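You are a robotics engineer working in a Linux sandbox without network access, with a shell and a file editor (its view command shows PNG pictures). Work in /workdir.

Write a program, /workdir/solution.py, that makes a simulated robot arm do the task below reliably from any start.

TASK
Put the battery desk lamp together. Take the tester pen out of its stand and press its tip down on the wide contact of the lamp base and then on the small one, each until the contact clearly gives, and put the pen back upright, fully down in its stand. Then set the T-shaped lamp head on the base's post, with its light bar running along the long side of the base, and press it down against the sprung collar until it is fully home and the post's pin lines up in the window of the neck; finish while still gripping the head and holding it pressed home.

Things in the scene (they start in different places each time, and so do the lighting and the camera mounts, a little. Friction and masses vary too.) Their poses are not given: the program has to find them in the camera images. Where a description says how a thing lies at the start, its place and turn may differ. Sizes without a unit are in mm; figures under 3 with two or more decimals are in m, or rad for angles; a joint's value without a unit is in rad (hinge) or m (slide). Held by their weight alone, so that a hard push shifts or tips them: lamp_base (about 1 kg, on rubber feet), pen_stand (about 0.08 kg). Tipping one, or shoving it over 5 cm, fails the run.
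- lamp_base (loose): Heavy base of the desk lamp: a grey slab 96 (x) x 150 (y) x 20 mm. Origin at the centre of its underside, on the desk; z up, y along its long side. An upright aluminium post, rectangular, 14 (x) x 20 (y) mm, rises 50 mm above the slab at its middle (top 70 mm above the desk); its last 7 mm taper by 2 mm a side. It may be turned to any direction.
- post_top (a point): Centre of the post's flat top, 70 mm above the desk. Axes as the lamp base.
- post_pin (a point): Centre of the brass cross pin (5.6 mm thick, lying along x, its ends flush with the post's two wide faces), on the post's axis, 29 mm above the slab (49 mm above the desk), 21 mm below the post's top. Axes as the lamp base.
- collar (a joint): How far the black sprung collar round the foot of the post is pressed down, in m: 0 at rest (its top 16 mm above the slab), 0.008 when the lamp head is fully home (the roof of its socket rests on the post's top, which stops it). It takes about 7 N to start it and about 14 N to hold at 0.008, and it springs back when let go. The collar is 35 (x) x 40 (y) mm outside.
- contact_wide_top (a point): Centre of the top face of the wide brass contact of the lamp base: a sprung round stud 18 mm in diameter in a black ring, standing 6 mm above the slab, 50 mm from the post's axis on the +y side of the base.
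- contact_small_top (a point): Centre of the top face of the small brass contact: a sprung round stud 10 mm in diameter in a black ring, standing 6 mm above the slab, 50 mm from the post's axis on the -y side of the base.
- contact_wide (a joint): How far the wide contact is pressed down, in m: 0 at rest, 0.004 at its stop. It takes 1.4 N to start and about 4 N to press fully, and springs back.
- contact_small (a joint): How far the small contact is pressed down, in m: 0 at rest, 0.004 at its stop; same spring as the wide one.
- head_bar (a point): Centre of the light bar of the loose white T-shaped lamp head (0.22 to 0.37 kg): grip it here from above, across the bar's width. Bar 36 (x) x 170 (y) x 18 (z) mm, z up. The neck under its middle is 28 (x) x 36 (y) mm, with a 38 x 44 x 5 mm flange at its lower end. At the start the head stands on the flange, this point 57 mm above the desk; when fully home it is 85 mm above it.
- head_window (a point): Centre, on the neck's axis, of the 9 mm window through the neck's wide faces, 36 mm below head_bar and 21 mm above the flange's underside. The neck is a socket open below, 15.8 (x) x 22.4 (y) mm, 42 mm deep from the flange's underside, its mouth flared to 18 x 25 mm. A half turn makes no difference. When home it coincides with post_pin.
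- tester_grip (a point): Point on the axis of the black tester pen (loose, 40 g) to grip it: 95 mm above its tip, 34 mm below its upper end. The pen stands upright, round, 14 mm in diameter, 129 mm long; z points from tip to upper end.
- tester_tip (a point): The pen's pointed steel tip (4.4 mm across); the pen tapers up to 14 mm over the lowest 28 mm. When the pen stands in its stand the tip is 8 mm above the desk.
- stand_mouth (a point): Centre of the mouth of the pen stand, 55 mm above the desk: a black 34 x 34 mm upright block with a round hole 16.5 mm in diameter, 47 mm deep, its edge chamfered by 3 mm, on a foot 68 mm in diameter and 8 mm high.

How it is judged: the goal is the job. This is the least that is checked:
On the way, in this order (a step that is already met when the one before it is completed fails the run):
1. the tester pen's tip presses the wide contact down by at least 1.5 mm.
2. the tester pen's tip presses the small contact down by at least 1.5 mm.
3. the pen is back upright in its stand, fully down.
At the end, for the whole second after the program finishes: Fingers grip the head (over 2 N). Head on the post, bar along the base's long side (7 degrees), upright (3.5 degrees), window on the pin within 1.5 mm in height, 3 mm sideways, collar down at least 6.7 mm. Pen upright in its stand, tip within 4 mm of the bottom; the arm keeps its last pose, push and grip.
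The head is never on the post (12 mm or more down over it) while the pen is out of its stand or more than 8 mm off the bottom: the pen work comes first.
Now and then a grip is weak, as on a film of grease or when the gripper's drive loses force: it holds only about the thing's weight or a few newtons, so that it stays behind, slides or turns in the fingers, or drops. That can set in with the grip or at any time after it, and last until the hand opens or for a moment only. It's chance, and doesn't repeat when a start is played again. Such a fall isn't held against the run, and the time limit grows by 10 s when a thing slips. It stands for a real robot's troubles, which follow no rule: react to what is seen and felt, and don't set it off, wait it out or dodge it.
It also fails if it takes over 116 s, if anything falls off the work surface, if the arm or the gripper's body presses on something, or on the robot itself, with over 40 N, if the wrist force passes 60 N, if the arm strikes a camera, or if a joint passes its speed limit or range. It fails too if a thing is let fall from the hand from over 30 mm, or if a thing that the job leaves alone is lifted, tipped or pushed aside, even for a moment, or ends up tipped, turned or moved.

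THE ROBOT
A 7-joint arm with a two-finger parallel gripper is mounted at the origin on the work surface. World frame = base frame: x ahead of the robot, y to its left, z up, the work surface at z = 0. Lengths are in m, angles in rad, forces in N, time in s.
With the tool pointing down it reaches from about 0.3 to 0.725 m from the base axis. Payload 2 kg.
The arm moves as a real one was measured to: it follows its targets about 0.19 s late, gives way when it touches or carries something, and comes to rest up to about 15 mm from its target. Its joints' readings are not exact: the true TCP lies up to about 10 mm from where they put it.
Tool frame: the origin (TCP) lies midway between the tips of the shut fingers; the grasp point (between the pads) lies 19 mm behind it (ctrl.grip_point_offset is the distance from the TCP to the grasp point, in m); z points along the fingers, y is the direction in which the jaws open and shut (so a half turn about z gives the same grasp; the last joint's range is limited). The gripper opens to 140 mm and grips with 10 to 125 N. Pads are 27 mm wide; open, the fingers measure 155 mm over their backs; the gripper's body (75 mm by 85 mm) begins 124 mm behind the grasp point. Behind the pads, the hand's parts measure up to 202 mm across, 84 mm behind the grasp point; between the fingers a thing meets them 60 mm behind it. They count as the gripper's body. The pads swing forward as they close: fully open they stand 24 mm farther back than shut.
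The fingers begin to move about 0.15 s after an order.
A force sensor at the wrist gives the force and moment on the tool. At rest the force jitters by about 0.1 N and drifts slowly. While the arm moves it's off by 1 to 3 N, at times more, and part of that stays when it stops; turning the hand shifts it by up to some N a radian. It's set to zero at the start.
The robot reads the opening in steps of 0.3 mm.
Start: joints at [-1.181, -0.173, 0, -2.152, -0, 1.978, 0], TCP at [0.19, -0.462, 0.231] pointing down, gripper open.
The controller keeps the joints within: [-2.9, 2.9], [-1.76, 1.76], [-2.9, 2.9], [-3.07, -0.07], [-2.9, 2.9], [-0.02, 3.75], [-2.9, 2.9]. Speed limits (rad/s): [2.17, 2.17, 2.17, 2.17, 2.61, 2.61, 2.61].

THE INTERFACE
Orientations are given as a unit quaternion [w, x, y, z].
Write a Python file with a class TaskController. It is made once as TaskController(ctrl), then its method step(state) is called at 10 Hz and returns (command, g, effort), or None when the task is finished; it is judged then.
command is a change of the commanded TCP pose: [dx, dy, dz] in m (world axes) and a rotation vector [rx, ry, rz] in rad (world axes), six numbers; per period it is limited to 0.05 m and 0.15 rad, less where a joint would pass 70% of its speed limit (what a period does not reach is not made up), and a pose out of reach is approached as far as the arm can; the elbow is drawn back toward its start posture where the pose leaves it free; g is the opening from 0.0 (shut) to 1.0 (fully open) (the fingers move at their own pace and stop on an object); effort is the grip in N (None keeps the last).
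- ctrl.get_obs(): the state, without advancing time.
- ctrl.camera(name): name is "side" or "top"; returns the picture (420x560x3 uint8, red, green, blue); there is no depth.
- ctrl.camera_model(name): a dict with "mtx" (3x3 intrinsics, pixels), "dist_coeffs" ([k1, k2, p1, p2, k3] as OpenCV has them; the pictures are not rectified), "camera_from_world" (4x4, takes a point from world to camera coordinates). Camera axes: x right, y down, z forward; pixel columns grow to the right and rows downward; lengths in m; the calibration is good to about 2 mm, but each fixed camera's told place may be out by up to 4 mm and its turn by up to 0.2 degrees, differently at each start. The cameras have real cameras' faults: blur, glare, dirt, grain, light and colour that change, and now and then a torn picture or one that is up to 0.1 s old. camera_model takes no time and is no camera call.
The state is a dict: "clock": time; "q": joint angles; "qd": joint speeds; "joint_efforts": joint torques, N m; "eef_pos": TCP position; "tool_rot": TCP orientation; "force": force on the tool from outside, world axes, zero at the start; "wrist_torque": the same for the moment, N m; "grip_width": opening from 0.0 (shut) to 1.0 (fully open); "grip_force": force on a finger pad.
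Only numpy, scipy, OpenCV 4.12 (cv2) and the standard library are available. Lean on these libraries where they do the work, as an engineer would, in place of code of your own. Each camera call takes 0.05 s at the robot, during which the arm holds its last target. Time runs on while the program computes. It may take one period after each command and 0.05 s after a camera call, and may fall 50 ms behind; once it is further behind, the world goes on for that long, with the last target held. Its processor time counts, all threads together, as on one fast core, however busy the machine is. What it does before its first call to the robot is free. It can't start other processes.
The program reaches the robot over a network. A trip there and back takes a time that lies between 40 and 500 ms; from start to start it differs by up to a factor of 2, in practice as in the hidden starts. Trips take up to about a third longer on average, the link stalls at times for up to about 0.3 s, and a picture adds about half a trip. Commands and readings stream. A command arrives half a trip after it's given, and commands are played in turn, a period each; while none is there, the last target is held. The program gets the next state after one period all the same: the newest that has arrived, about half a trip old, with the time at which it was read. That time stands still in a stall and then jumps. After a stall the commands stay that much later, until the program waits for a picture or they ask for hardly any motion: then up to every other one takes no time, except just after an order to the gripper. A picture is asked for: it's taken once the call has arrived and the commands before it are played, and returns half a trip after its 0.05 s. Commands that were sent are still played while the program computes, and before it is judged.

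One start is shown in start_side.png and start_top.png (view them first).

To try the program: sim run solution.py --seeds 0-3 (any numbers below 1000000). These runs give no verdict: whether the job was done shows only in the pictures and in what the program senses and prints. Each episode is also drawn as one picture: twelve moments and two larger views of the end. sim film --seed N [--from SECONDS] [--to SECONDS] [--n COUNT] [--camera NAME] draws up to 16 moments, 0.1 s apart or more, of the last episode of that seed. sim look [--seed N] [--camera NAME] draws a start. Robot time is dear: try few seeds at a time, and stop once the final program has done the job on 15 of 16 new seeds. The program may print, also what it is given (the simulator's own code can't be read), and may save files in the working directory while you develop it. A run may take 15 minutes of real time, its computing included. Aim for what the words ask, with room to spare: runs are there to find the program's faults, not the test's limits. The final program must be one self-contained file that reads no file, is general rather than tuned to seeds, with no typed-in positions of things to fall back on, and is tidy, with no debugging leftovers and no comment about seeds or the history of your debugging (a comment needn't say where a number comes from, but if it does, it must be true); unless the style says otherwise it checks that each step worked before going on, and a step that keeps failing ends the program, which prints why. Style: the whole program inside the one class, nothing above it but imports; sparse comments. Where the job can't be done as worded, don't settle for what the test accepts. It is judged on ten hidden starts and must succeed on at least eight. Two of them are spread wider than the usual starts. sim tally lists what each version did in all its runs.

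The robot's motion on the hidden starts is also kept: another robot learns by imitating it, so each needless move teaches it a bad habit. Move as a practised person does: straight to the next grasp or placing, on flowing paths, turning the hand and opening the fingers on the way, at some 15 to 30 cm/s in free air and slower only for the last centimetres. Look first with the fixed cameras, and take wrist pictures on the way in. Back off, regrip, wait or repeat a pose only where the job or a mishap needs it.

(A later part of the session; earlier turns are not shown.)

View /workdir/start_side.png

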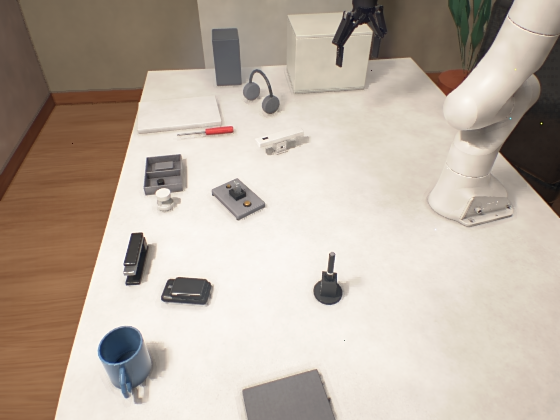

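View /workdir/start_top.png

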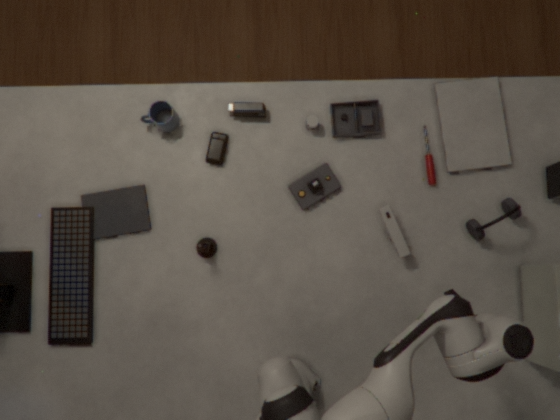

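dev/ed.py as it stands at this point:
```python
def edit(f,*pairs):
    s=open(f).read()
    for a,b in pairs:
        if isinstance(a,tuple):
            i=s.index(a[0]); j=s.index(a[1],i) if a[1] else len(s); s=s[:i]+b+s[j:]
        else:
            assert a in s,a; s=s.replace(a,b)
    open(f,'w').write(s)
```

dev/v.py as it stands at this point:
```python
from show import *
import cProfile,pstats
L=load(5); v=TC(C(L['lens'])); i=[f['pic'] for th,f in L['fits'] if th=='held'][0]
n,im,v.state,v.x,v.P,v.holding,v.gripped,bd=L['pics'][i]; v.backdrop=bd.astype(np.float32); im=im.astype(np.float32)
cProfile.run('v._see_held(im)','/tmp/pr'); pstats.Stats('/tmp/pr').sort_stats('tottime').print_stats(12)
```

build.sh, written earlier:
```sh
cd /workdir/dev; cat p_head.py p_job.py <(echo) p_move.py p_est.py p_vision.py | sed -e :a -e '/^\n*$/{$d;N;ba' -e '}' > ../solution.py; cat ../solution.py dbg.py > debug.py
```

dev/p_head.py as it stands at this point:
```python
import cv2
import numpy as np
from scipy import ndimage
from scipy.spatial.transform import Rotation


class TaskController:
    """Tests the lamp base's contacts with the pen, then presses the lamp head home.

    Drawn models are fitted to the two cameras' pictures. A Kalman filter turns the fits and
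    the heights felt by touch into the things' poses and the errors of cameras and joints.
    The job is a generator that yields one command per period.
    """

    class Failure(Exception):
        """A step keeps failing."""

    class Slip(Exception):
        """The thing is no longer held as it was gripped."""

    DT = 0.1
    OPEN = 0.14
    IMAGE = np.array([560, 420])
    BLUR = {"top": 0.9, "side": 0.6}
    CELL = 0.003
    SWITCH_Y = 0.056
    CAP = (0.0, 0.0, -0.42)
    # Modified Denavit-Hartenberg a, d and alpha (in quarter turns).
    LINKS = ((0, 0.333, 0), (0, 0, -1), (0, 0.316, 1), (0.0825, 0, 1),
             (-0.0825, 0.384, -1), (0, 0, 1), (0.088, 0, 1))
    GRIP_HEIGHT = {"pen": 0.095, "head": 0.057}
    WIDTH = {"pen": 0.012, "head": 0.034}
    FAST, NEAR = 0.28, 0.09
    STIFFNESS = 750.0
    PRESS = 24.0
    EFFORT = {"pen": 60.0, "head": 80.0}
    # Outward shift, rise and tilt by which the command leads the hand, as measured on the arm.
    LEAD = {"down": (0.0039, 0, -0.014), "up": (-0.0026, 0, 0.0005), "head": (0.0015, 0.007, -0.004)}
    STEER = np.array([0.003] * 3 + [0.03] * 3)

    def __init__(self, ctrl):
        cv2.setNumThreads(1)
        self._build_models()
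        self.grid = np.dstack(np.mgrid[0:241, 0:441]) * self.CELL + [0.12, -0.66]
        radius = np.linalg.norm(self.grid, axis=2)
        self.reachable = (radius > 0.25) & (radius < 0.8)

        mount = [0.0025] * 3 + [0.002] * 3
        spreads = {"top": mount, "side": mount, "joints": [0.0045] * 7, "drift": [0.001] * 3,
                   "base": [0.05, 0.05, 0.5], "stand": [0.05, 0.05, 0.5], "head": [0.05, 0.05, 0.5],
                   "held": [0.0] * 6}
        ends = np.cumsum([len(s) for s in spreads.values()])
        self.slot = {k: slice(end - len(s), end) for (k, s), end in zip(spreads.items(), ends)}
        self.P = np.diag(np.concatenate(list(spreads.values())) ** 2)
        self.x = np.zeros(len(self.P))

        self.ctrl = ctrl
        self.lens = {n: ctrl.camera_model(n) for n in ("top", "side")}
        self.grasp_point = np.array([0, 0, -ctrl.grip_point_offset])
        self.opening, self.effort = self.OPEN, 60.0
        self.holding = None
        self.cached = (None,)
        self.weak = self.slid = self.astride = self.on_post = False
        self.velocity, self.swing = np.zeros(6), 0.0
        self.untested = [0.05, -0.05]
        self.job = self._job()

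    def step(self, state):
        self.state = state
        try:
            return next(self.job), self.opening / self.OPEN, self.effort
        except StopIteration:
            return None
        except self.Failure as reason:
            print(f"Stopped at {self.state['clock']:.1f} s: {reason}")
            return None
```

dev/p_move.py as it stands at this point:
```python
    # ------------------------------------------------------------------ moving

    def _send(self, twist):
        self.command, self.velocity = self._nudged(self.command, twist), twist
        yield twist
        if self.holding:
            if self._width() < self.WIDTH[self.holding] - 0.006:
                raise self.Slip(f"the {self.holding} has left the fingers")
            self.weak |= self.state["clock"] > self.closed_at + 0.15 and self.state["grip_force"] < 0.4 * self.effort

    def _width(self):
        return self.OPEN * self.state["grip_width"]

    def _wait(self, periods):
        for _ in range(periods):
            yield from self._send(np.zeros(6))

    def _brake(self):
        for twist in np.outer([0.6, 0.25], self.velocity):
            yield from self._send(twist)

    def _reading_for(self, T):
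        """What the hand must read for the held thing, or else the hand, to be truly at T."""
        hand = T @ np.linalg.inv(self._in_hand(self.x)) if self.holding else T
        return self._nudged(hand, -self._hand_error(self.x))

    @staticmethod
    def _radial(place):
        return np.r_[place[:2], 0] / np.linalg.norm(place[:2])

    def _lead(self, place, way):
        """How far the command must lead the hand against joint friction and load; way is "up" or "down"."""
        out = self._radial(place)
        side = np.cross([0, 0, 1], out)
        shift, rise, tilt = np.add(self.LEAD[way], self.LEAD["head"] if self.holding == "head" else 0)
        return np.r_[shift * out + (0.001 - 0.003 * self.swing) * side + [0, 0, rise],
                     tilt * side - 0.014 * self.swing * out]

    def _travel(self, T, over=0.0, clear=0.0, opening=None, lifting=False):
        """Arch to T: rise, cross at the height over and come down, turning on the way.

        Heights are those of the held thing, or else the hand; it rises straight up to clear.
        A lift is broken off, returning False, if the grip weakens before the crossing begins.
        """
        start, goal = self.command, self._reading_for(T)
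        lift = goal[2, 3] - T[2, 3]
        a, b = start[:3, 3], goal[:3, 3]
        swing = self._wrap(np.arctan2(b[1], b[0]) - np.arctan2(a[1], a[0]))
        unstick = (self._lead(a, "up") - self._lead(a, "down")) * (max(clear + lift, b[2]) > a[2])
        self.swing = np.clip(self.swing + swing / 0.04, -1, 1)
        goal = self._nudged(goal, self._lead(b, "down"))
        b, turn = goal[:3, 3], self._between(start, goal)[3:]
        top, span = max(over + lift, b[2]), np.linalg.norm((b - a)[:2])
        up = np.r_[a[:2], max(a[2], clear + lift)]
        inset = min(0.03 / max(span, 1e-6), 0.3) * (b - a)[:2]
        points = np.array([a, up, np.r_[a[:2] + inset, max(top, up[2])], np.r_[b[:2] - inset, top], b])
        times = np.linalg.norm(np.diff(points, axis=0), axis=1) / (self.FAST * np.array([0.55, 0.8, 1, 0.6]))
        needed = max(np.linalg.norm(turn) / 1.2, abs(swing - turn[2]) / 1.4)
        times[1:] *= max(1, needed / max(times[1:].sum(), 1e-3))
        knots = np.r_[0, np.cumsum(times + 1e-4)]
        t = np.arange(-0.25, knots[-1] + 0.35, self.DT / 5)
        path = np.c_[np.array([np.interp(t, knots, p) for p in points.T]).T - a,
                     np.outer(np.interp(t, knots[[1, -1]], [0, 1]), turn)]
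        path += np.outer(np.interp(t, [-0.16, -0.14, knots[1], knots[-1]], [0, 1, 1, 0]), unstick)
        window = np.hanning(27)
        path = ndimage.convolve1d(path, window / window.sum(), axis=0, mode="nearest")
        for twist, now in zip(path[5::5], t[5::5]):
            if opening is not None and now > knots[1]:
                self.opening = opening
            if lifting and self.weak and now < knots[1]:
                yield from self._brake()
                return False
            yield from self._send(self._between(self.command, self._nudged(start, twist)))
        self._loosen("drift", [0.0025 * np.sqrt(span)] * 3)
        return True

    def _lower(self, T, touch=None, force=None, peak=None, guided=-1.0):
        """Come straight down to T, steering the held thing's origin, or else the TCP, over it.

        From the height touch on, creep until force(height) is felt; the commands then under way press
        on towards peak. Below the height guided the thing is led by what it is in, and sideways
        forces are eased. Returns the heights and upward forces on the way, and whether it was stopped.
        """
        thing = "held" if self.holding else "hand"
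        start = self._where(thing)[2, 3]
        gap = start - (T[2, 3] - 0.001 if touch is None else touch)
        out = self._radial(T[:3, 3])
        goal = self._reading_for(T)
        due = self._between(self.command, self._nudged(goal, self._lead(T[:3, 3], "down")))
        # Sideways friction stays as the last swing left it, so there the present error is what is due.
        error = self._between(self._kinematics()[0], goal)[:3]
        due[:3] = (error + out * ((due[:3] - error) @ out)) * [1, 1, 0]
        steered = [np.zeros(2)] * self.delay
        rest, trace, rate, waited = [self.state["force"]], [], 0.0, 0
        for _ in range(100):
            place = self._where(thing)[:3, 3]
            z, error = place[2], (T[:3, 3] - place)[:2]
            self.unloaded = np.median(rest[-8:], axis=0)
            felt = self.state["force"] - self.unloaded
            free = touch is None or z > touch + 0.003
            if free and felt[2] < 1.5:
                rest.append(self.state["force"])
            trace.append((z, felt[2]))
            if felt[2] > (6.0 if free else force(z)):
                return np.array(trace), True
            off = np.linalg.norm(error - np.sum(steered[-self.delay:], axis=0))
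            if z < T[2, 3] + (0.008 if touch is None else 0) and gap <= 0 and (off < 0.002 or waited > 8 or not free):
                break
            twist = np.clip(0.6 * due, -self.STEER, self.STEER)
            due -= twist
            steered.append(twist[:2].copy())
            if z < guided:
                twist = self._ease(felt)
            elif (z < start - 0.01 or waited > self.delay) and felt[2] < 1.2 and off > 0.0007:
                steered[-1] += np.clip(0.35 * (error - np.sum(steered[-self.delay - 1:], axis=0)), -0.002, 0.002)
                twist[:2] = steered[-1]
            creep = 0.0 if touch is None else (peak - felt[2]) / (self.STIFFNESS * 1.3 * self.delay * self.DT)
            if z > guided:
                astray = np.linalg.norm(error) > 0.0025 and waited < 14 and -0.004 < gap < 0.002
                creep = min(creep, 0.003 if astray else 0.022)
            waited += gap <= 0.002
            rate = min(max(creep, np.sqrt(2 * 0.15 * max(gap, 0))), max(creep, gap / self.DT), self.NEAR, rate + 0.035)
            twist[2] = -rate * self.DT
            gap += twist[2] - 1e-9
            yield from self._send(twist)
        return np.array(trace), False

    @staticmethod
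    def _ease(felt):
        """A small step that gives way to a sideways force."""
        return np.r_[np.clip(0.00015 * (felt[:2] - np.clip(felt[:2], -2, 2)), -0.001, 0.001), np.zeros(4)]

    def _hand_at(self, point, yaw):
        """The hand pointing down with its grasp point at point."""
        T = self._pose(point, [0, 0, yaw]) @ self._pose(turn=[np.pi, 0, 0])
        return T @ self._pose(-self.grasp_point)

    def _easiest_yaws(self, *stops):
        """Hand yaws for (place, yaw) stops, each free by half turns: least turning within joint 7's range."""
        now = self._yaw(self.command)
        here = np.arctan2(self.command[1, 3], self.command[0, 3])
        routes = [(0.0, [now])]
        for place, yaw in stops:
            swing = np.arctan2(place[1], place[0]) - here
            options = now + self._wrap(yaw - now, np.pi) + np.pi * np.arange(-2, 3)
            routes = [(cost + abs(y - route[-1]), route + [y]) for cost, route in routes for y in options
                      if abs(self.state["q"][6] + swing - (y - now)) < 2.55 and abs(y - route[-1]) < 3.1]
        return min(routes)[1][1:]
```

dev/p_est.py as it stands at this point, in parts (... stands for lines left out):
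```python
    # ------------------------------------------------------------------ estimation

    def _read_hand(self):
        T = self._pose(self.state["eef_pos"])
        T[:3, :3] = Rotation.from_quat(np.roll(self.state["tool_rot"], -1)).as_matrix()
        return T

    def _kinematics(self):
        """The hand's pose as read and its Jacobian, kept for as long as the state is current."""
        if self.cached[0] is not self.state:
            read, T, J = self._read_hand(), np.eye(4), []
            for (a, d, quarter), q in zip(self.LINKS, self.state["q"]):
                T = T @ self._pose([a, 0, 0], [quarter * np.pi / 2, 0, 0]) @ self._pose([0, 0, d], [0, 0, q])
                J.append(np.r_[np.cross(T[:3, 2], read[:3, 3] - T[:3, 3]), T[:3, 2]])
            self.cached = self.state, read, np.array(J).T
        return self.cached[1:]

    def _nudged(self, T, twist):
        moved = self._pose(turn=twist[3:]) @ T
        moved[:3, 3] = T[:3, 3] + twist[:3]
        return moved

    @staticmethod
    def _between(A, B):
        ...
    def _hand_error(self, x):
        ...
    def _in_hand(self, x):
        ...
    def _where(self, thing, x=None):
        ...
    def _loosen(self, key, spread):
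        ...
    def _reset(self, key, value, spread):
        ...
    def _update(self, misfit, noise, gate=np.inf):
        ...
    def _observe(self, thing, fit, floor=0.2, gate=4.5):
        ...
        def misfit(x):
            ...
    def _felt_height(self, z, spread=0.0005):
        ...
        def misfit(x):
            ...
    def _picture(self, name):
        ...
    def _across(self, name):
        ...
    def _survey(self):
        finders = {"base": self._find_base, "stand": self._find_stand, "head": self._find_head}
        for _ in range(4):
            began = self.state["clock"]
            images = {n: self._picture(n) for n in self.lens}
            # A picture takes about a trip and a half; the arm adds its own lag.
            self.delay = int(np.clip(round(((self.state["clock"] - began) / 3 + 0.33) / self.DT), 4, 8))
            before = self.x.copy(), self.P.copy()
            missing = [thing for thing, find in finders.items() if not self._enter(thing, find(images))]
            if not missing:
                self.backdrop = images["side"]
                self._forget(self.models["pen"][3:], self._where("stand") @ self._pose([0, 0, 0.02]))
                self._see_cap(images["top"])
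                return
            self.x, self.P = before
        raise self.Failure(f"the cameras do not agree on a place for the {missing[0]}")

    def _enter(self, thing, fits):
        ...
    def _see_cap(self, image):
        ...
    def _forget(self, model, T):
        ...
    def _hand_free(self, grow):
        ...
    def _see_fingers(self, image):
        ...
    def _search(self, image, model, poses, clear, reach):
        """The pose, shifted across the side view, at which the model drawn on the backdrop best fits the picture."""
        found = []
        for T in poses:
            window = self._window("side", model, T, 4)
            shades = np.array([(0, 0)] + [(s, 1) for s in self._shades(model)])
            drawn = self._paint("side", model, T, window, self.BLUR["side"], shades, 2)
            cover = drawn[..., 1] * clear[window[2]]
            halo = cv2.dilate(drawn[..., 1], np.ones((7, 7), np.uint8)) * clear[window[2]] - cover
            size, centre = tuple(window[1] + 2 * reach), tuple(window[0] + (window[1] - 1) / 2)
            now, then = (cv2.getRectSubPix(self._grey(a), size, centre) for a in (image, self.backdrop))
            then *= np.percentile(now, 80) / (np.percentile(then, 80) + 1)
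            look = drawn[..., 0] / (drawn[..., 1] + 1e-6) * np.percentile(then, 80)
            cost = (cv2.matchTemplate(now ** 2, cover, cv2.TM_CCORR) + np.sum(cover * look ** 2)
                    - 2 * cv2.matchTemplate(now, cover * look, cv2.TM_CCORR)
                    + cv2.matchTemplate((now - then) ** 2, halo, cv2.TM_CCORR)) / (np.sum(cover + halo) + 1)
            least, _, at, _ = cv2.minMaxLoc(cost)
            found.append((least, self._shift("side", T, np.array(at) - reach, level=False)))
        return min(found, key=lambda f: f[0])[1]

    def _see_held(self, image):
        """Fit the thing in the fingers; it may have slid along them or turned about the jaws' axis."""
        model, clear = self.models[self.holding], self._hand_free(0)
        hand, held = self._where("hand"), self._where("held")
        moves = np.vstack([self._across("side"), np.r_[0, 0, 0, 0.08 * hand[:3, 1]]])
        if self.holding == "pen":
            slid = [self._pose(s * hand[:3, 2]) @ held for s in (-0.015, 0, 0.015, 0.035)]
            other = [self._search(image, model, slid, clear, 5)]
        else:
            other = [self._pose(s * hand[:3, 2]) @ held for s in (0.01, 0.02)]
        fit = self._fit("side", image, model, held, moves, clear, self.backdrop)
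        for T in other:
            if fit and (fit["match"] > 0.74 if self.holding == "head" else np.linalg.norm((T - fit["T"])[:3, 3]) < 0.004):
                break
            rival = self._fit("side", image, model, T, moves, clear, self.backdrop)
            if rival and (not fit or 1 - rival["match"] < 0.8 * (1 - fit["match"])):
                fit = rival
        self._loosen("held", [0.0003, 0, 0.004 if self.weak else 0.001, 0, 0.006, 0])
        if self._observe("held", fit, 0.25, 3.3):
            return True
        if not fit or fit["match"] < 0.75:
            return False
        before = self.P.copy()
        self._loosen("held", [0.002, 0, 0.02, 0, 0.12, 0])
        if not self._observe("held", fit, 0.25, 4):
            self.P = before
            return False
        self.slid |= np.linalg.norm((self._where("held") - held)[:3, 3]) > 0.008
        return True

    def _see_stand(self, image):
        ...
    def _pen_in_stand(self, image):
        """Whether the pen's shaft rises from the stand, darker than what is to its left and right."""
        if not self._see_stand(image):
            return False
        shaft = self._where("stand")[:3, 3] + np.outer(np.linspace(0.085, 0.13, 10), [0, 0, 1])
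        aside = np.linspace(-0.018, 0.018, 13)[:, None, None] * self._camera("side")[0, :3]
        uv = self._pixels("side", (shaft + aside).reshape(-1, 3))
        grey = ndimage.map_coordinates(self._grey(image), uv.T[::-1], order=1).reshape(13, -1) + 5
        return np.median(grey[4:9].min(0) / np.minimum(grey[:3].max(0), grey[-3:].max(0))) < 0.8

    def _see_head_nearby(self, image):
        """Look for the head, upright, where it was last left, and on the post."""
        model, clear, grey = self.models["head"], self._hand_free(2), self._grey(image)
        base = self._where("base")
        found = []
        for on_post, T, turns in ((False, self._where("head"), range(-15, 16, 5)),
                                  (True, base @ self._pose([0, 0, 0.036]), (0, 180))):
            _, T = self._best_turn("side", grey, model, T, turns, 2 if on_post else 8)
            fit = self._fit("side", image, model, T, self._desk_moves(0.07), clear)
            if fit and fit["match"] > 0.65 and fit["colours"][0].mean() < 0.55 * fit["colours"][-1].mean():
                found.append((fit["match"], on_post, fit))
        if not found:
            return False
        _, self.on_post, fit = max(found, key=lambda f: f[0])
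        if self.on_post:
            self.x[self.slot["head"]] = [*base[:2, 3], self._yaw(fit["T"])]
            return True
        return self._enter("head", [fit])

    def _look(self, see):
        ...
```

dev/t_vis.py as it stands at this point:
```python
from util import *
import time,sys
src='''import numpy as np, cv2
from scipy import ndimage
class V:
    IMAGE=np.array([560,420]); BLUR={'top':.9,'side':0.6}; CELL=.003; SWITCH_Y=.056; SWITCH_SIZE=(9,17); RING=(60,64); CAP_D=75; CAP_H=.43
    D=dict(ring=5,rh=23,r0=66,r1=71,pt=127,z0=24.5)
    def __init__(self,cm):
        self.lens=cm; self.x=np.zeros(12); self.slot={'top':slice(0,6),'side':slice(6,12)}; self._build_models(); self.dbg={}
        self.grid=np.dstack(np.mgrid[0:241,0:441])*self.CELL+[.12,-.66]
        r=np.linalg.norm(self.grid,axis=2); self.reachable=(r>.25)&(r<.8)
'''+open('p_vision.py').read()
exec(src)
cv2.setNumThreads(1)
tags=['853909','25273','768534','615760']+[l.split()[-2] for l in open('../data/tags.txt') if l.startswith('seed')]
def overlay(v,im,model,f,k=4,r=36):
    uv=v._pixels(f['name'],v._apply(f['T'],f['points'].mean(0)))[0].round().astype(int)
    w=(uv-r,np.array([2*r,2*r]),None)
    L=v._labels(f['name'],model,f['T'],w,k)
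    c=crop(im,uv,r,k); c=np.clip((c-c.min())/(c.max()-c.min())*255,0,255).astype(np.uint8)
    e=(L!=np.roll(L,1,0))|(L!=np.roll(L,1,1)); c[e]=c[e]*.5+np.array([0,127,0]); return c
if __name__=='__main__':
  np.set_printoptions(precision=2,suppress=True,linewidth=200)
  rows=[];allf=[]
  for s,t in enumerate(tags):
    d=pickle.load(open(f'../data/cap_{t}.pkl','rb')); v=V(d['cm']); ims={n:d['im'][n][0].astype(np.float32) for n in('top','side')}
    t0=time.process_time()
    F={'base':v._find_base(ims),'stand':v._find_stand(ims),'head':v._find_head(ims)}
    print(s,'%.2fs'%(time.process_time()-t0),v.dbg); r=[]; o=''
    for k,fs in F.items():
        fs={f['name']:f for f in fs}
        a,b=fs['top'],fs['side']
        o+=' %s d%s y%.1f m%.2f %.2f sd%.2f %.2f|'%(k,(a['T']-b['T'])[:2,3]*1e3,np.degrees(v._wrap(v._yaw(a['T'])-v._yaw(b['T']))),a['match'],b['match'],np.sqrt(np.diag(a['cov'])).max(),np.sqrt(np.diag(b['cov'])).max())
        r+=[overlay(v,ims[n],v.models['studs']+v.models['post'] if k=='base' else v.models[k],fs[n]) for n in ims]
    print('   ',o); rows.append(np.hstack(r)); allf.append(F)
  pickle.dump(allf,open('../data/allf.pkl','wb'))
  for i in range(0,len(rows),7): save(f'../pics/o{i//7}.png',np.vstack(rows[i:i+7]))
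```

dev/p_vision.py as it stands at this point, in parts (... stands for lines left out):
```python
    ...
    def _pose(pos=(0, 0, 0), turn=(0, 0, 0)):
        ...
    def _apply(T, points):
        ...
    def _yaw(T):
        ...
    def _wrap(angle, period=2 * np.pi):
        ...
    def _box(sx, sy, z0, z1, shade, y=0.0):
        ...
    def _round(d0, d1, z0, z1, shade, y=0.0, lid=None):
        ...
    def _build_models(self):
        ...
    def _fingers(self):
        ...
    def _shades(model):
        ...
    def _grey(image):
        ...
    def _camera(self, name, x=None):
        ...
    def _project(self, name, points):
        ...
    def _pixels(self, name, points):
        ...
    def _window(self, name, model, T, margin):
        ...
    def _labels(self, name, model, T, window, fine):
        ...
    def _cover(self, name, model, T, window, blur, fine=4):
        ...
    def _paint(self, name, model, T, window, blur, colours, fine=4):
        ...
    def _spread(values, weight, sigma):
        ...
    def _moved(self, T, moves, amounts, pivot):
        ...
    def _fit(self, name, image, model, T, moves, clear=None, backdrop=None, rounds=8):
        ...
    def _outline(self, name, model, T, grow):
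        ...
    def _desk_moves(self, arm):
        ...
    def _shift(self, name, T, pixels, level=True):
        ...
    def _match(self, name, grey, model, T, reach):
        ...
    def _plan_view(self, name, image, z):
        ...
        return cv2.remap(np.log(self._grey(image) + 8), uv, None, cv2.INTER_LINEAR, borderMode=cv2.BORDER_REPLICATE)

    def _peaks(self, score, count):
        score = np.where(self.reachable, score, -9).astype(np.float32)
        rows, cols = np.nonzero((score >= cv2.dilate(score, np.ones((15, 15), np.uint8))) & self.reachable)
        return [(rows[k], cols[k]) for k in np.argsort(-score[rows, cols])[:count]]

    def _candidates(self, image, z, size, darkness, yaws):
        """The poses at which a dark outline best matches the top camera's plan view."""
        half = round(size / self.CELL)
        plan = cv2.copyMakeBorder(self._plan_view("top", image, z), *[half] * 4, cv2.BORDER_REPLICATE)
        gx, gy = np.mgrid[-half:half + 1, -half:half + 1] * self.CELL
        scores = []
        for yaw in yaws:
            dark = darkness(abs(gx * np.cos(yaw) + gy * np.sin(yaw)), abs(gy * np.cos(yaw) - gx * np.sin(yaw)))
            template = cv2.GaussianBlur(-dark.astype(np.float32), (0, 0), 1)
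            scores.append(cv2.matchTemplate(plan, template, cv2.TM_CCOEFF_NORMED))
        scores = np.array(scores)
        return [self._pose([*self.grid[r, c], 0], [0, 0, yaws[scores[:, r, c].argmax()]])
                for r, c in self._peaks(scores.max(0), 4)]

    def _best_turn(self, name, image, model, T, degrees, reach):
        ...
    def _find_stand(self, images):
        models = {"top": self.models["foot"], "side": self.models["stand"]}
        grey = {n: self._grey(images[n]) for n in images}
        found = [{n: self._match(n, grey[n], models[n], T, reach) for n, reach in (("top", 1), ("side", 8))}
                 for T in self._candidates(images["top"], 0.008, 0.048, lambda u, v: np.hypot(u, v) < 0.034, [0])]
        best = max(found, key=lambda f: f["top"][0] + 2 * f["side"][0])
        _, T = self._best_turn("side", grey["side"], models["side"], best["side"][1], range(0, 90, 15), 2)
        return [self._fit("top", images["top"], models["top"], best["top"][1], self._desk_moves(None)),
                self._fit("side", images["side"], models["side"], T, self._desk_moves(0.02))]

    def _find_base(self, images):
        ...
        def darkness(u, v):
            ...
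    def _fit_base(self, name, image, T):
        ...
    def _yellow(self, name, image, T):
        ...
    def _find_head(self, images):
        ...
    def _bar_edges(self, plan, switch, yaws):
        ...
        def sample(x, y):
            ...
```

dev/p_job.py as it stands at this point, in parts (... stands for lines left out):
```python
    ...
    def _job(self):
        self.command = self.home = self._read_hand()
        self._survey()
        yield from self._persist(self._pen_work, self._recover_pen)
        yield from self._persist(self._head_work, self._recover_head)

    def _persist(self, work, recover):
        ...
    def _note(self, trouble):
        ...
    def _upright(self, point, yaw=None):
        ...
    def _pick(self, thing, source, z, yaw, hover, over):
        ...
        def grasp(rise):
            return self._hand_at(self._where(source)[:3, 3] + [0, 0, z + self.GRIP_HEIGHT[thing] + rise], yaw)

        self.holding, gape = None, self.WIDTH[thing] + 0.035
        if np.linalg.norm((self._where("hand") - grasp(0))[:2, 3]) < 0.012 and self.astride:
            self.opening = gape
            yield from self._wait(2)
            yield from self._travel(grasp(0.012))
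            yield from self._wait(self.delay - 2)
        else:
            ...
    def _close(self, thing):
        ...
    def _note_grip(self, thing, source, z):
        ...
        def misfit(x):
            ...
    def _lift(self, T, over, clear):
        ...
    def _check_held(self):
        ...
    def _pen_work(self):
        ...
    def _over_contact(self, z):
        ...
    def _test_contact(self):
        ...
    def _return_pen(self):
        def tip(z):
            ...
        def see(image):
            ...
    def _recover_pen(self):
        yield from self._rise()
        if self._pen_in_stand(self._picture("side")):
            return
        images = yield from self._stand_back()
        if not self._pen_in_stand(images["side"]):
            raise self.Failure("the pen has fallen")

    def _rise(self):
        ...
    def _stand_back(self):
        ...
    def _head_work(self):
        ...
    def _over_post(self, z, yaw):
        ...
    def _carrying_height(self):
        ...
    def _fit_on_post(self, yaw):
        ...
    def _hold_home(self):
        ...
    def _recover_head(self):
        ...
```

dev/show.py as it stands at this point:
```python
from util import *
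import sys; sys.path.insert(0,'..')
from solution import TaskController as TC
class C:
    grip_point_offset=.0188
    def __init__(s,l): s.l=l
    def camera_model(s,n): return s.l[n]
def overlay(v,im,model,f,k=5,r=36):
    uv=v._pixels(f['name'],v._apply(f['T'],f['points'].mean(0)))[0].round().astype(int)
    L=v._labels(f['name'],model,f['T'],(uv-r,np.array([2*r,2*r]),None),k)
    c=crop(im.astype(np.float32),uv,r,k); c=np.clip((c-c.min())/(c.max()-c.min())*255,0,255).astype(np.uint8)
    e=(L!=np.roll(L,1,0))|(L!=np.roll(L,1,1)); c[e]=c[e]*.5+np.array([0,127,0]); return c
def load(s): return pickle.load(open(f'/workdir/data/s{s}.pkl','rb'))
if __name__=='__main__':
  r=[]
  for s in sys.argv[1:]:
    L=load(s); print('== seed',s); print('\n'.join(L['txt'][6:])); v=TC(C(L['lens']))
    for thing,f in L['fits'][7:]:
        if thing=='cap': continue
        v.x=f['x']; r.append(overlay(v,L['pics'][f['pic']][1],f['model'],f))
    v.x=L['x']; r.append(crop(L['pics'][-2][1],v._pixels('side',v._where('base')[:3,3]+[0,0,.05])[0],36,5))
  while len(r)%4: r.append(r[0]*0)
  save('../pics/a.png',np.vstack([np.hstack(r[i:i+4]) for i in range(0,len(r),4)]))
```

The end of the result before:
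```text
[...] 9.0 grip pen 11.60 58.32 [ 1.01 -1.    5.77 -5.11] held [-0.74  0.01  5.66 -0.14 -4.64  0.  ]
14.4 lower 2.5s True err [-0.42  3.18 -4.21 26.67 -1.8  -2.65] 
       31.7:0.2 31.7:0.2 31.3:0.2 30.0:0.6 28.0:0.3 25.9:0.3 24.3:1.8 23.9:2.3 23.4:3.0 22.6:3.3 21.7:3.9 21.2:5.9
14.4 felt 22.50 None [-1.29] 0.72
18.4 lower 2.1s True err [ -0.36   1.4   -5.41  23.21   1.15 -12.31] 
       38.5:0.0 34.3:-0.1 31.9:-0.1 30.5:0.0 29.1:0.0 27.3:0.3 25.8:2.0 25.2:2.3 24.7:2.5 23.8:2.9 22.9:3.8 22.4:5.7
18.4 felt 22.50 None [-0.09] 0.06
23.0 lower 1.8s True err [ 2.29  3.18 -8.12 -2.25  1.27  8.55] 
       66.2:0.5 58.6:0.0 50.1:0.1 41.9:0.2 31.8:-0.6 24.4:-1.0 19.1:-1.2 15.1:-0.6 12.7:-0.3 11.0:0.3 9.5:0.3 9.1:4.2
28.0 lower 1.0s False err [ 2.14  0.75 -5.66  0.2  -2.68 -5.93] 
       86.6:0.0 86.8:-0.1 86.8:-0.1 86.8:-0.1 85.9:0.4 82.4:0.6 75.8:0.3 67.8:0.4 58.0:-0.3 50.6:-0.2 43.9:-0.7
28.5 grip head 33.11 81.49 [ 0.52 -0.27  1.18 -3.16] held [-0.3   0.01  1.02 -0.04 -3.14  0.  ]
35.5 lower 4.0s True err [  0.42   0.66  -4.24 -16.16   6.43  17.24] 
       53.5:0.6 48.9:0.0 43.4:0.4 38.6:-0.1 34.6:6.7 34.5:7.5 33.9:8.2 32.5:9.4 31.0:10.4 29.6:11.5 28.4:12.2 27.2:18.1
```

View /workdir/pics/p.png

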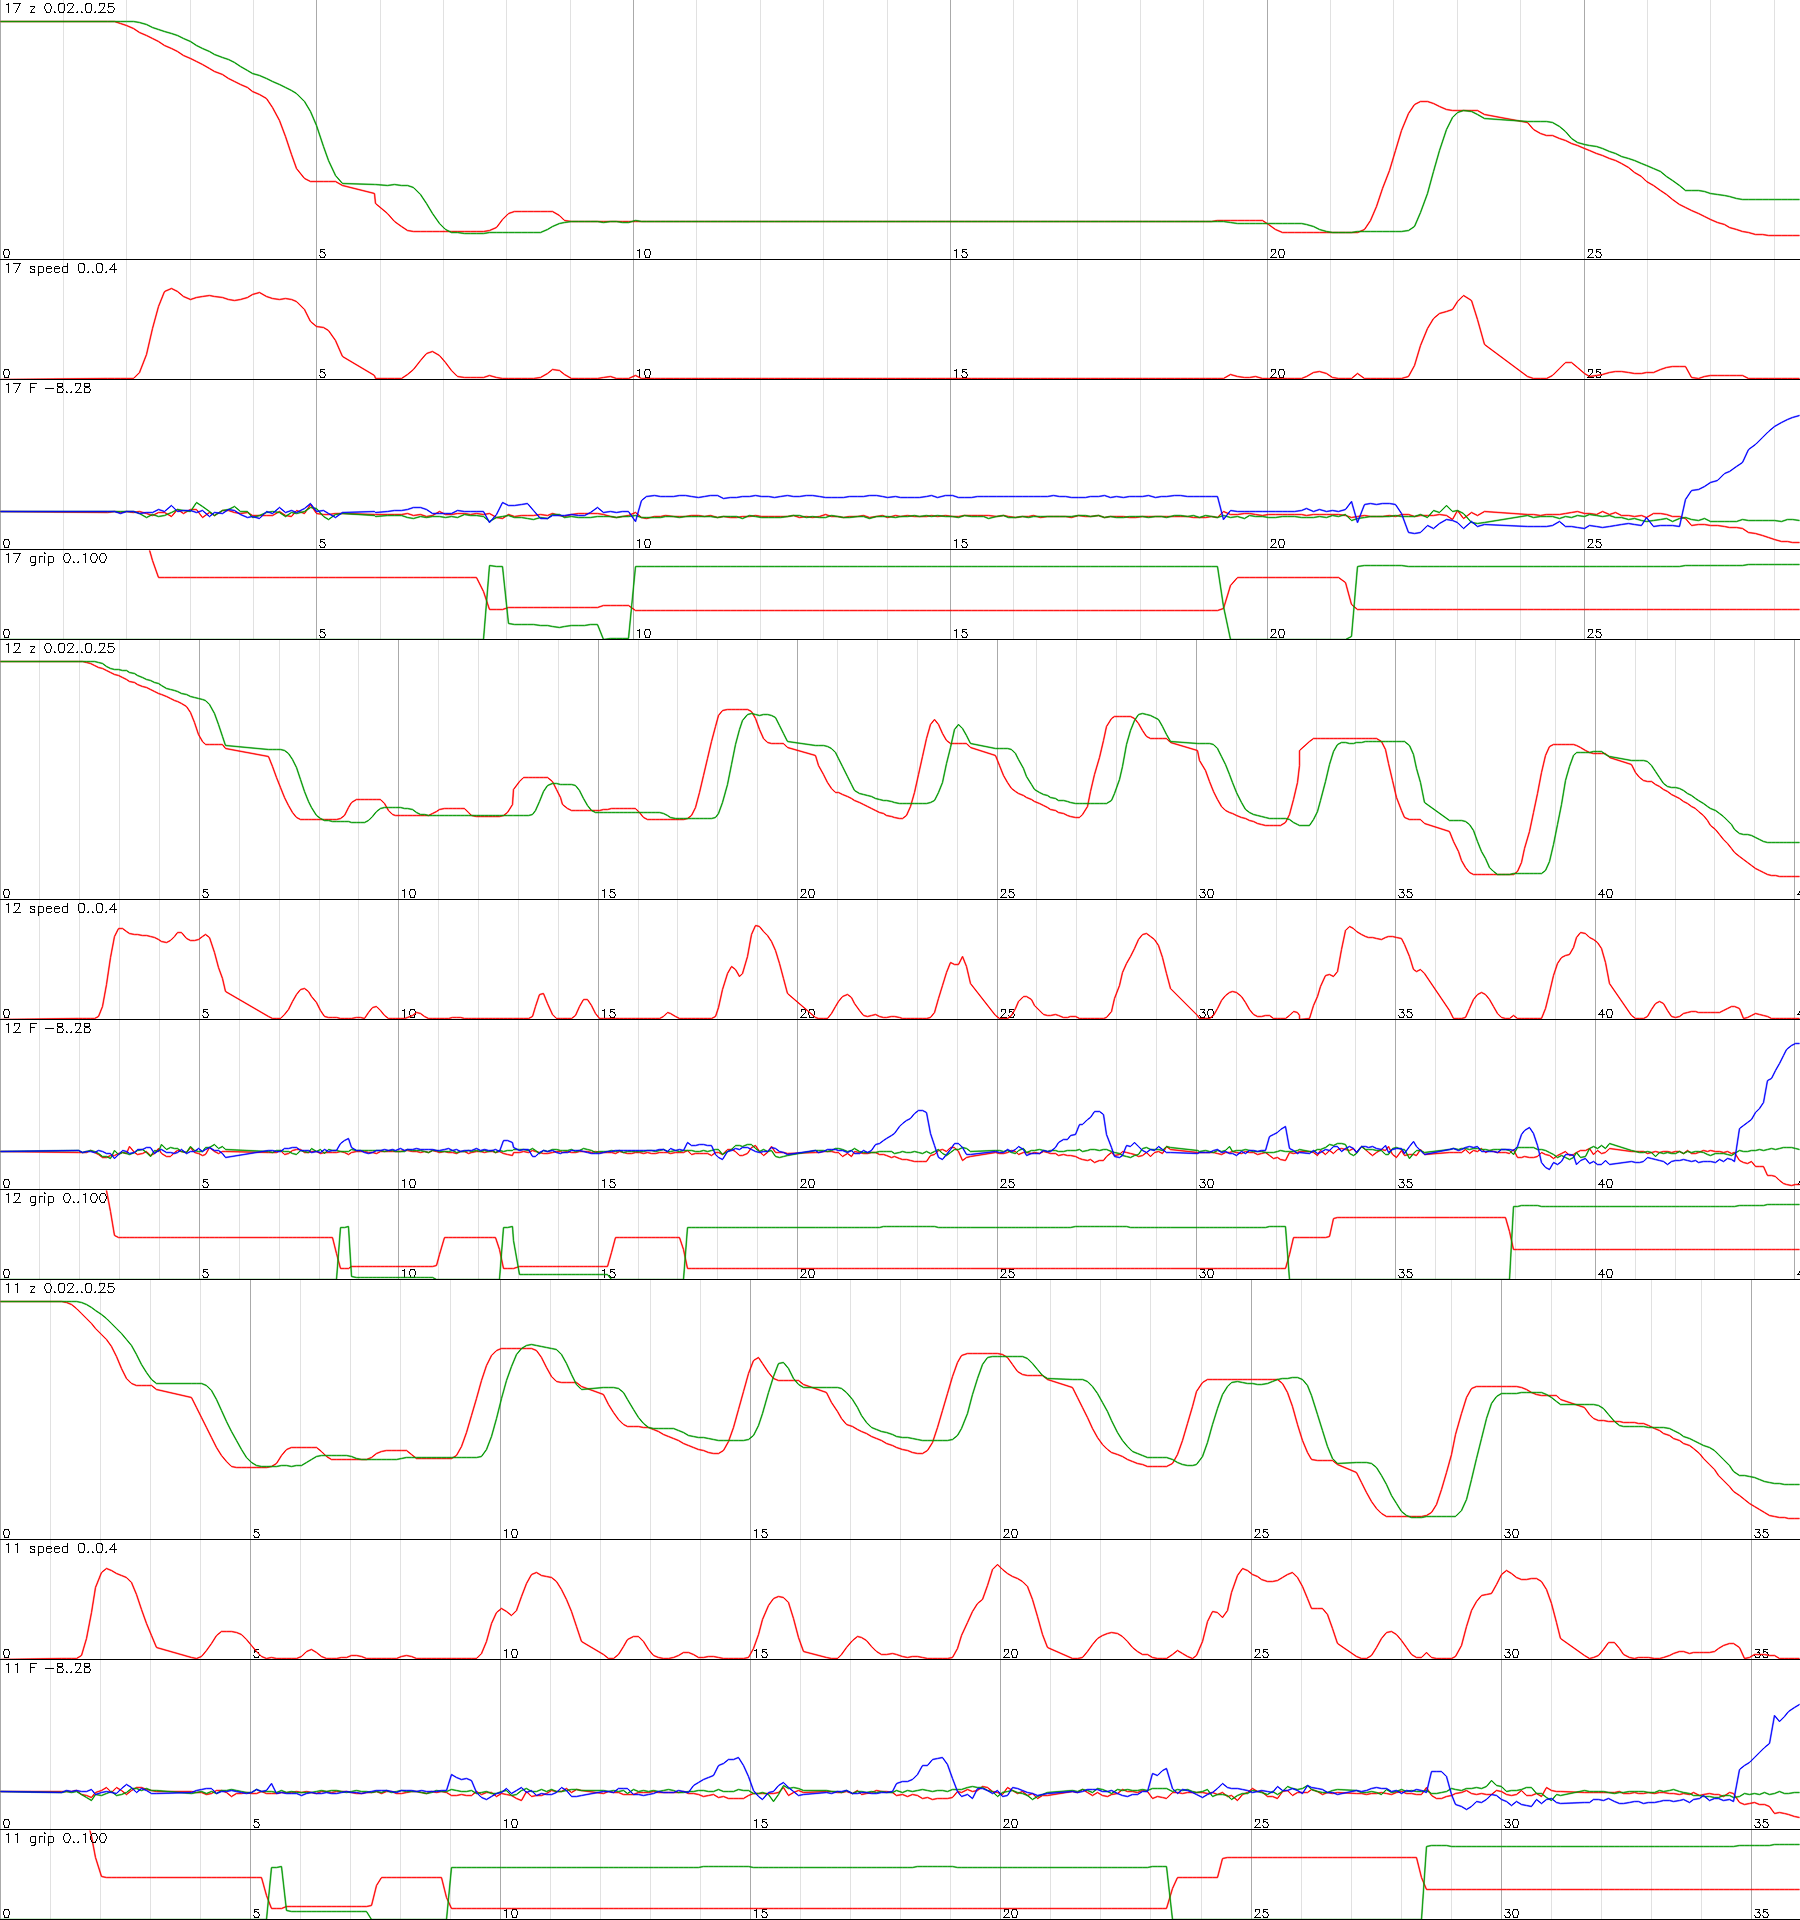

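```bash
cd /workdir/dev; python3 - <<'E'
from ed import edit
edit('p_head.py',("    GRIP_HEIGHT",'''    LIMITS = np.array([(-2.9, 2.9), (-1.76, 1.76), (-2.9, 2.9), (-3.07, -0.07), (-2.9, 2.9), (-0.02, 3.75), (-2.9, 2.9)])
    WRIST_TO_TCP = 0.3509
    GRIP_HEIGHT'''))
edit('p_move.py',("        gap = start - (T[2, 3] - 0.001 if touch is None else touch)\n",""),
("        # Sideways friction stays","        gap = -due[2] if touch is None else start - touch\n        # Sideways friction stays"),
("""            if z < T[2, 3] + (0.008 if touch is None else 0) and gap <= 0 and (off < 0.002 or waited > 8 or not free):
                break
""","""            if (gap <= 0 and (waited > 10 or z < T[2, 3] + 0.008 and off < 0.002)) if touch is None else z < T[2, 3]:
                break
"""),
(("        now = self._yaw(self.command)",None),'''        routes = [(0.0, self.state["q"][6], np.arctan2(self.command[1, 3], self.command[0, 3]), [self._yaw(self.command)])]
        for place, yaw in stops:
            bearing, longer = np.arctan2(place[1], place[0]), []
            for cost, joint, was, yaws in routes:
                for turn in self._wrap(yaw - yaws[-1] + np.array([0, np.pi])):
                    needed = self._wrap(bearing - yaws[-1] - turn)
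                    if abs(needed) < 2.55 and abs(joint + bearing - was - turn - needed) < 2:
                        longer.append((cost + abs(turn), needed, bearing, yaws + [yaws[-1] + turn]))
            routes = longer
        if not routes:
            raise self.Failure("the wrist cannot turn far enough")
        return min(routes)[3][1:]

    def _rehearse(self, q, goal):
        """Follow a straight move to goal in joint space: the joints' travel (inf if it fails) and their end."""
        start, _ = self._forward(q)
        way, travel = self._between(start, goal), 0.0
        for share in np.minimum(np.arange(1, 18) / 14, 1):
            T, J = self._forward(q)
            error = self._between(T, self._nudged(start, share * way))
            solve = J.T @ np.linalg.inv(J @ J.T + 1e-4 * np.eye(6))
            step = solve @ error + 0.1 * (np.eye(7) - solve @ J) @ (self.posture - q)
            q, travel = q + step, travel + np.linalg.norm(step)
            if np.any(q < self.LIMITS[:, 0] + 0.15) or np.any(q > self.LIMITS[:, 1] - 0.15) or q[3] > -0.7:
                return np.inf, q
        return (travel if np.linalg.norm(error) < 0.005 else np.inf), q

    def _rest(self):
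        """Let the arm arrive. If the controller had to cut commands short, go on from where the arm is."""
        yield from self._wait(2)

    def _resync(self):
        """Commands that the controller cut short are not made up: go on from where the arm really is."""
        read = self._kinematics()[0]
        expected = self._nudged(read, self._lead(read[:3, 3], "down"))
        lost = self._between(expected, self.command)
        if np.linalg.norm(lost[:3]) > 0.025 or np.linalg.norm(lost[3:]) > 0.06:
            self.command = expected

'''),(('    def _rest(','    def _resync'),''),
("opening=None, lifting=False):","opening=None, lifting=False, pace=1.0):"),
("        knots = np.r_[0, np.cumsum(times + 1e-4)]","        knots = np.r_[0, np.cumsum(times / pace + 1e-4)]"),
("abs(swing - turn[2]) / 1.4)","abs(swing - turn[2]) / 1.25)"),
('''        thing = "held" if self.holding else "hand"
''','''        self._resync()
        thing = "held" if self.holding else "hand"
'''))
edit('p_est.py',(("    def _kinematics","    def _nudged"),'''    def _forward(self, q):
        """The hand's pose and Jacobian at the joint angles q."""
        T, axes, origins = np.eye(4), [], []
        for (a, d, quarter), angle in zip(self.LINKS, q):
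            T = T @ self._pose([a, 0, 0], [quarter * np.pi / 2, 0, 0]) @ self._pose([0, 0, d], [0, 0, angle])
            axes.append(T[:3, 2])
            origins.append(T[:3, 3])
        T = T @ self._pose([0, 0, self.WRIST_TO_TCP])
        return T, np.c_[np.cross(axes, T[:3, 3] - np.array(origins)), axes].T

    def _kinematics(self):
        """The hand's pose as read and its Jacobian, kept for as long as the state is current."""
        if self.cached[0] is not self.state:
            self.cached = self.state, self._read_hand(), self._forward(self.state["q"])[1]
        return self.cached[1:]

'''),
("self.backdrop = images[\"side\"]\n","self.backdrop, self.first_top = images[\"side\"], images[\"top\"]\n"),
("self._pose(s * hand[:3, 2]) @ held for s in (-0.015","held @ self._pose([0, 0, -s]) for s in (-0.015"),
("self._pose(s * hand[:3, 2]) @ held for s in (0.01,","held @ self._pose([0, 0, -s]) for s in (0.01,"),
(("        grey = ndimage.map_coordinates(self._grey(image)","    def _see_head_nearby"),'''        grey, free = (ndimage.map_coordinates(a, uv.T[::-1], order=1).reshape(13, -1)
                      for a in (self._grey(image) + 5, self._hand_free(2)))
        darkness = (grey[4:9].min(0) / np.minimum(grey[:3].max(0), grey[-3:].max(0)))[free[4:9].min(0) > 0.99]
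        return len(darkness) > 3 and np.median(darkness) < 0.8

    def _find_fallen_pen(self, images):
        """The pen lying flat: a dark streak that the first pictures lack. Its steel end tells which way it points."""
        change = self._plan_view("top", images["top"], 0.007) - self._plan_view("top", self.first_top, 0.007)
        model, found = self.models["pen"], []
        for T in self._candidates(change, 0.07, lambda u, v: (u < 0.06) & (v < 0.007), np.radians(range(0, 180, 6))):
            for end in (1, -1):
                lying = T @ self._pose([-0.068 * end, 0, 0.007], [0, end * np.pi / 2, 0])
                top = self._fit("top", images["top"], model, lying, self._desk_moves(0.06), backdrop=self.first_top)
                if top and top["match"] > 0.5:
                    seen = self._search(images["side"], model, [top["T"]], self._hand_free(2), 8)
                    side = self._fit("side", images["side"], model, seen, self._desk_moves(0.06), backdrop=self.backdrop)
                    if side and side["match"] > 0.6:
                        found.append(((1 - top["match"]) * (1 - side["match"]), top["T"]))
            if found:
                return min(found, key=lambda f: f[0])[1]
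        raise self.Failure("the pen has fallen and cannot be found")

'''),
("            _, T = self._best_turn(\"side\", grey, model, T, turns, 2 if on_post else 8)\n","            score, T = self._best_turn(\"side\", grey, model, T, turns, 2 if on_post else 8)\n"),
('''            if fit and fit["match"] > 0.65 and fit["colours"][0].mean() < 0.55 * fit["colours"][-1].mean():
                found''','''            if not fit or fit["match"] < 0.65:
                continue
            switch, bar = fit["colours"][[0, -1]].mean(1)
            self.hn = getattr(self, "hn", []) + [(on_post, score, fit["match"], switch, bar)]
            if bar > (1.1 if on_post else 0.75) and switch < 0.55 * bar:
                found'''))
edit('p_vision.py',('''    def _candidates(self, image, z, size, darkness, yaws):
        """The poses at which a dark outline best matches the top camera's plan view."""''','''    def _candidates(self, plan, size, darkness, yaws):
        """The poses at which a dark outline best matches a plan view."""'''),('cv2.copyMakeBorder(self._plan_view("top", image, z),','cv2.copyMakeBorder(plan,'),
('''        found = [{n: self._match(n, grey[n]''','''        plan = self._plan_view("top", images["top"], 0.008)
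        found = [{n: self._match(n, grey[n]'''),('self._candidates(images["top"], 0.008,','self._candidates(plan,'),
('''        found = []
        for T in self._candidates(images["top"], 0.02,''','''        plan, found = self._plan_view("top", images["top"], 0.02), []
        for T in self._candidates(plan,'''))
edit('p_job.py',("        self._survey()\n","        self.posture = self.state[\"q\"]\n        self._survey()\n"),
("""            yield from self._travel(grasp(0.012))
            yield from self._wait(self.delay - 2)
""","""            if self.command[2, 3] < self._reading_for(grasp(-0.004))[2, 3]:
                yield from self._travel(grasp(0.008))
            yield from self._wait(self.delay - 2)
"""),
('''            raise self.Failure("the pen has fallen")
''','''            yield from self._stand_pen_up(self._find_fallen_pen(images))

    def _plan_righting(self, lying):
        """A slanted grasp of the lying pen, and a pose over the stand, that the joints can follow."""
        axis, up, plans = lying[:3, 2], np.array([0, 0, 1.0]), []
        for slant in np.radians([45, 35, 25]):
            for flip in (1, -1):
                hand = self._pose(lying[:3, 3] * [1, 1, 0] + 0.078 * axis + 0.0135 * np.sin(slant) * up)
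                hand[:3, 1], hand[:3, 2] = flip * np.cross(up, axis), -np.cos(slant) * up - np.sin(slant) * axis
                hand[:3, 0] = np.cross(hand[:3, 1], hand[:3, 2])
                there, q = self._rehearse(self.state["q"], self._pose(0.05 * up) @ hand)
                for yaw in np.arange(8) * np.pi / 4 if np.isfinite(there) else []:
                    upright = self._pose(self._where("stand")[:3, 3] + 0.08 * up, [0, 0, yaw])
                    over = upright @ np.linalg.inv(lying) @ hand
                    hides = over[:3, 2] @ self._camera("side")[2, :3] > 0.8
                    plans.append((there + self._rehearse(q, over)[0] + 3 * hides, hand, upright))
            if plans and np.isfinite(min(p[0] for p in plans)):
                return min(plans, key=lambda p: p[0])[1:]
        raise self.Failure("the pen has fallen where the arm cannot stand it up")

    def _stand_pen_up(self, lying):
        """Take the lying pen with the hand slanted to its upper end; slanted the other way, put it in the stand."""
        hand, upright = self._plan_righting(lying)
        yield from self._travel(self._pose([0, 0, 0.07]) @ hand, 0.16, 0.16, 0.036, pace=0.8)
        yield from self._wait(self.delay)
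        _, stopped = yield from self._lower(self._pose([0, 0, -0.008]) @ hand, hand[2, 3] + 0.025, lambda z: 2.5, 8.0)
        if not stopped:
            raise self.Slip("the fingers did not feel the desk beside the pen")
        yield from self._send(np.array([0, 0, 0.004, 0, 0, 0]))
        yield from self._close("pen")
        self.gripped = self._pose(-self.grasp_point) @ np.linalg.inv(hand) @ lying
        self._reset("held", 0, [0.003, 0.0003, 0.003, 0.003, 0.06, 0.003])
        yield from self._travel(self._pose([0, 0, 0.03]) @ upright, 0.15, 0.1, pace=0.6)
        yield from self._wait(self.delay)
        self._resync()
        yield from self._return_pen()
        self.astride = False
        yield from self._rise()
'''))
E
bash build.sh; cat > v.py <<'E'
from show import *
import time
np.set_printoptions(precision=3,suppress=True,linewidth=200)
r=[]
for s in (9,10):
    L=load(s); v=TC(C(L['lens'])); v.x,v.P=L['x'],L['P']; v.state=L['pics'][-1][2]; v.posture=L['steps'][0][0]['q']
    v.backdrop=L['pics'][-1][7].astype(np.float32); v.first_top=L['pics'][0][1].astype(np.float32)
    ims={'side':L['pics'][-2][1].astype(np.float32),'top':L['pics'][-1][1].astype(np.float32)}
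    def ff(*a,**k):
        f=TC._fit(v,*a,**k); print(a[0],f and round(f['match'],3)); return f
    v._fit=ff; t=time.time(); T=v._find_fallen_pen(ims); print(T,time.time()-t); del v._fit
    for n in ims: r.append(overlay(v,ims[n],v.models['pen'],{'name':n,'T':T,'points':np.array([[0,0,.06]])}))
    t=time.time(); print(v._plan_righting(T),time.time()-t)
    for p in L['pics'][2:]:
        if p[0]=='side' and p[5] is None: v.state=p[2]; v.x,v.P=p[3].copy(),p[4].copy(); print('in stand',p[2]['clock'],v._pen_in_stand(p[1].astype(np.float32)))
save('../pics/a.png',np.hstack(r))
for s in (13,14,15,16,18):
    L=load(s); v=TC(C(L['lens']))
    for p in L['pics'][2:]:
        if p[0]=='side' and p[5] is None: v.hn=[]; v.state=p[2]; v.x,v.P=p[3].copy(),p[4].copy(); print(s,p[2]['clock'],v._see_head_nearby(p[1].astype(np.float32)),np.array(v.hn).round(2).tolist())
E
python3 v.py
```

View /workdir/pics/a.png

```text
top 0.978
side 0.973
top 0.948
side 0.911
[[ 0.    -0.974  0.225  0.485]
 [ 0.     0.225  0.974 -0.314]
 [-1.     0.     0.     0.007]
 [ 0.     0.     0.     1.   ]] 0.32093000411987305
(array([[ 0.159,  0.974, -0.159,  0.502],
       [ 0.689, -0.225, -0.689, -0.238],
       [-0.707, -0.   , -0.707,  0.01 ],
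       [ 0.   ,  0.   ,  0.   ,  1.   ]]), array([[ 0.707, -0.707,  0.   ,  0.405],
       [ 0.707,  0.707,  0.   , -0.347],
       [ 0.   ,  0.   ,  1.   ,  0.08 ],
       [ 0.   ,  0.   ,  0.   ,  1.   ]])) 0.2221391201019287
in stand 3.5 True
in stand 8.875 False
in stand 11.2333 False
in stand 15.225 False
in stand 17.55 False
in stand 17.8917 False
top 0.932
side 0.898
top 0.981
side 0.918
[[-0.    -0.783  0.623  0.459]
 [ 0.    -0.623 -0.783  0.143]
 [ 1.     0.     0.     0.007]
 [ 0.     0.     0.     1.   ]] 0.27077317237854004
(array([[ 0.44 , -0.783, -0.44 ,  0.508],
       [-0.553, -0.623,  0.553,  0.082],
       [-0.707,  0.   , -0.707,  0.01 ],
       [ 0.   ,  0.   ,  0.   ,  1.   ]]), array([[-0.707, -0.707,  0.   ,  0.391],
       [ 0.707, -0.707,  0.   ,  0.277],
       [ 0.   ,  0.   ,  1.   ,  0.08 ],
       [ 0.   ,  0.   ,  0.   ,  1.   ]])) 0.1056363582611084
in stand 5.2167 True
in stand 11.4167 False
in stand 14.975 False
in stand 15.375 False
13 4.275 True [[0.0, 0.18, 0.74, 0.12, 1.19], [1.0, 0.41, 0.83, 1.33, 1.32]]
13 10.8667 False []
13 14.9083 False [[1.0, 0.36, 0.81, 1.5, 1.39]]
13 15.5833 False [[0.0, 0.35, 0.66, 1.15, 1.14], [1.0, 0.36, 0.8, 1.5, 1.39]]
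14 5.3 True [[0.0, 0.56, 0.79, 0.34, 1.22]]
14 10.2667 False []
14 13.6833 False []
14 14.3 False []
15 5.875 True [[0.0, 0.43, 0.87, 0.08, 1.17], [1.0, 0.31, 0.68, 0.19, 0.9]]
15 12.0083 False []
15 16.1583 False []
15 16.9083 False []
16 4.0417 False []
16 7.8167 True [[0.0, 0.66, 0.9, 0.41, 1.33]]
16 9.5917 False []
18 5.6667 True [[0.0, 0.33, 0.78, 0.33, 1.17]]
18 10.6667 True [[1.0, 0.56, 0.67, 0.25, 1.3]]
18 12.1667 False [[0.0, 0.61, 0.71, 0.79, 1.36]]
18 15.7667 False [[1.0, 0.47, 0.65, 1.3, 1.27]]
18 19.15 False []
18 19.7333 False []
```

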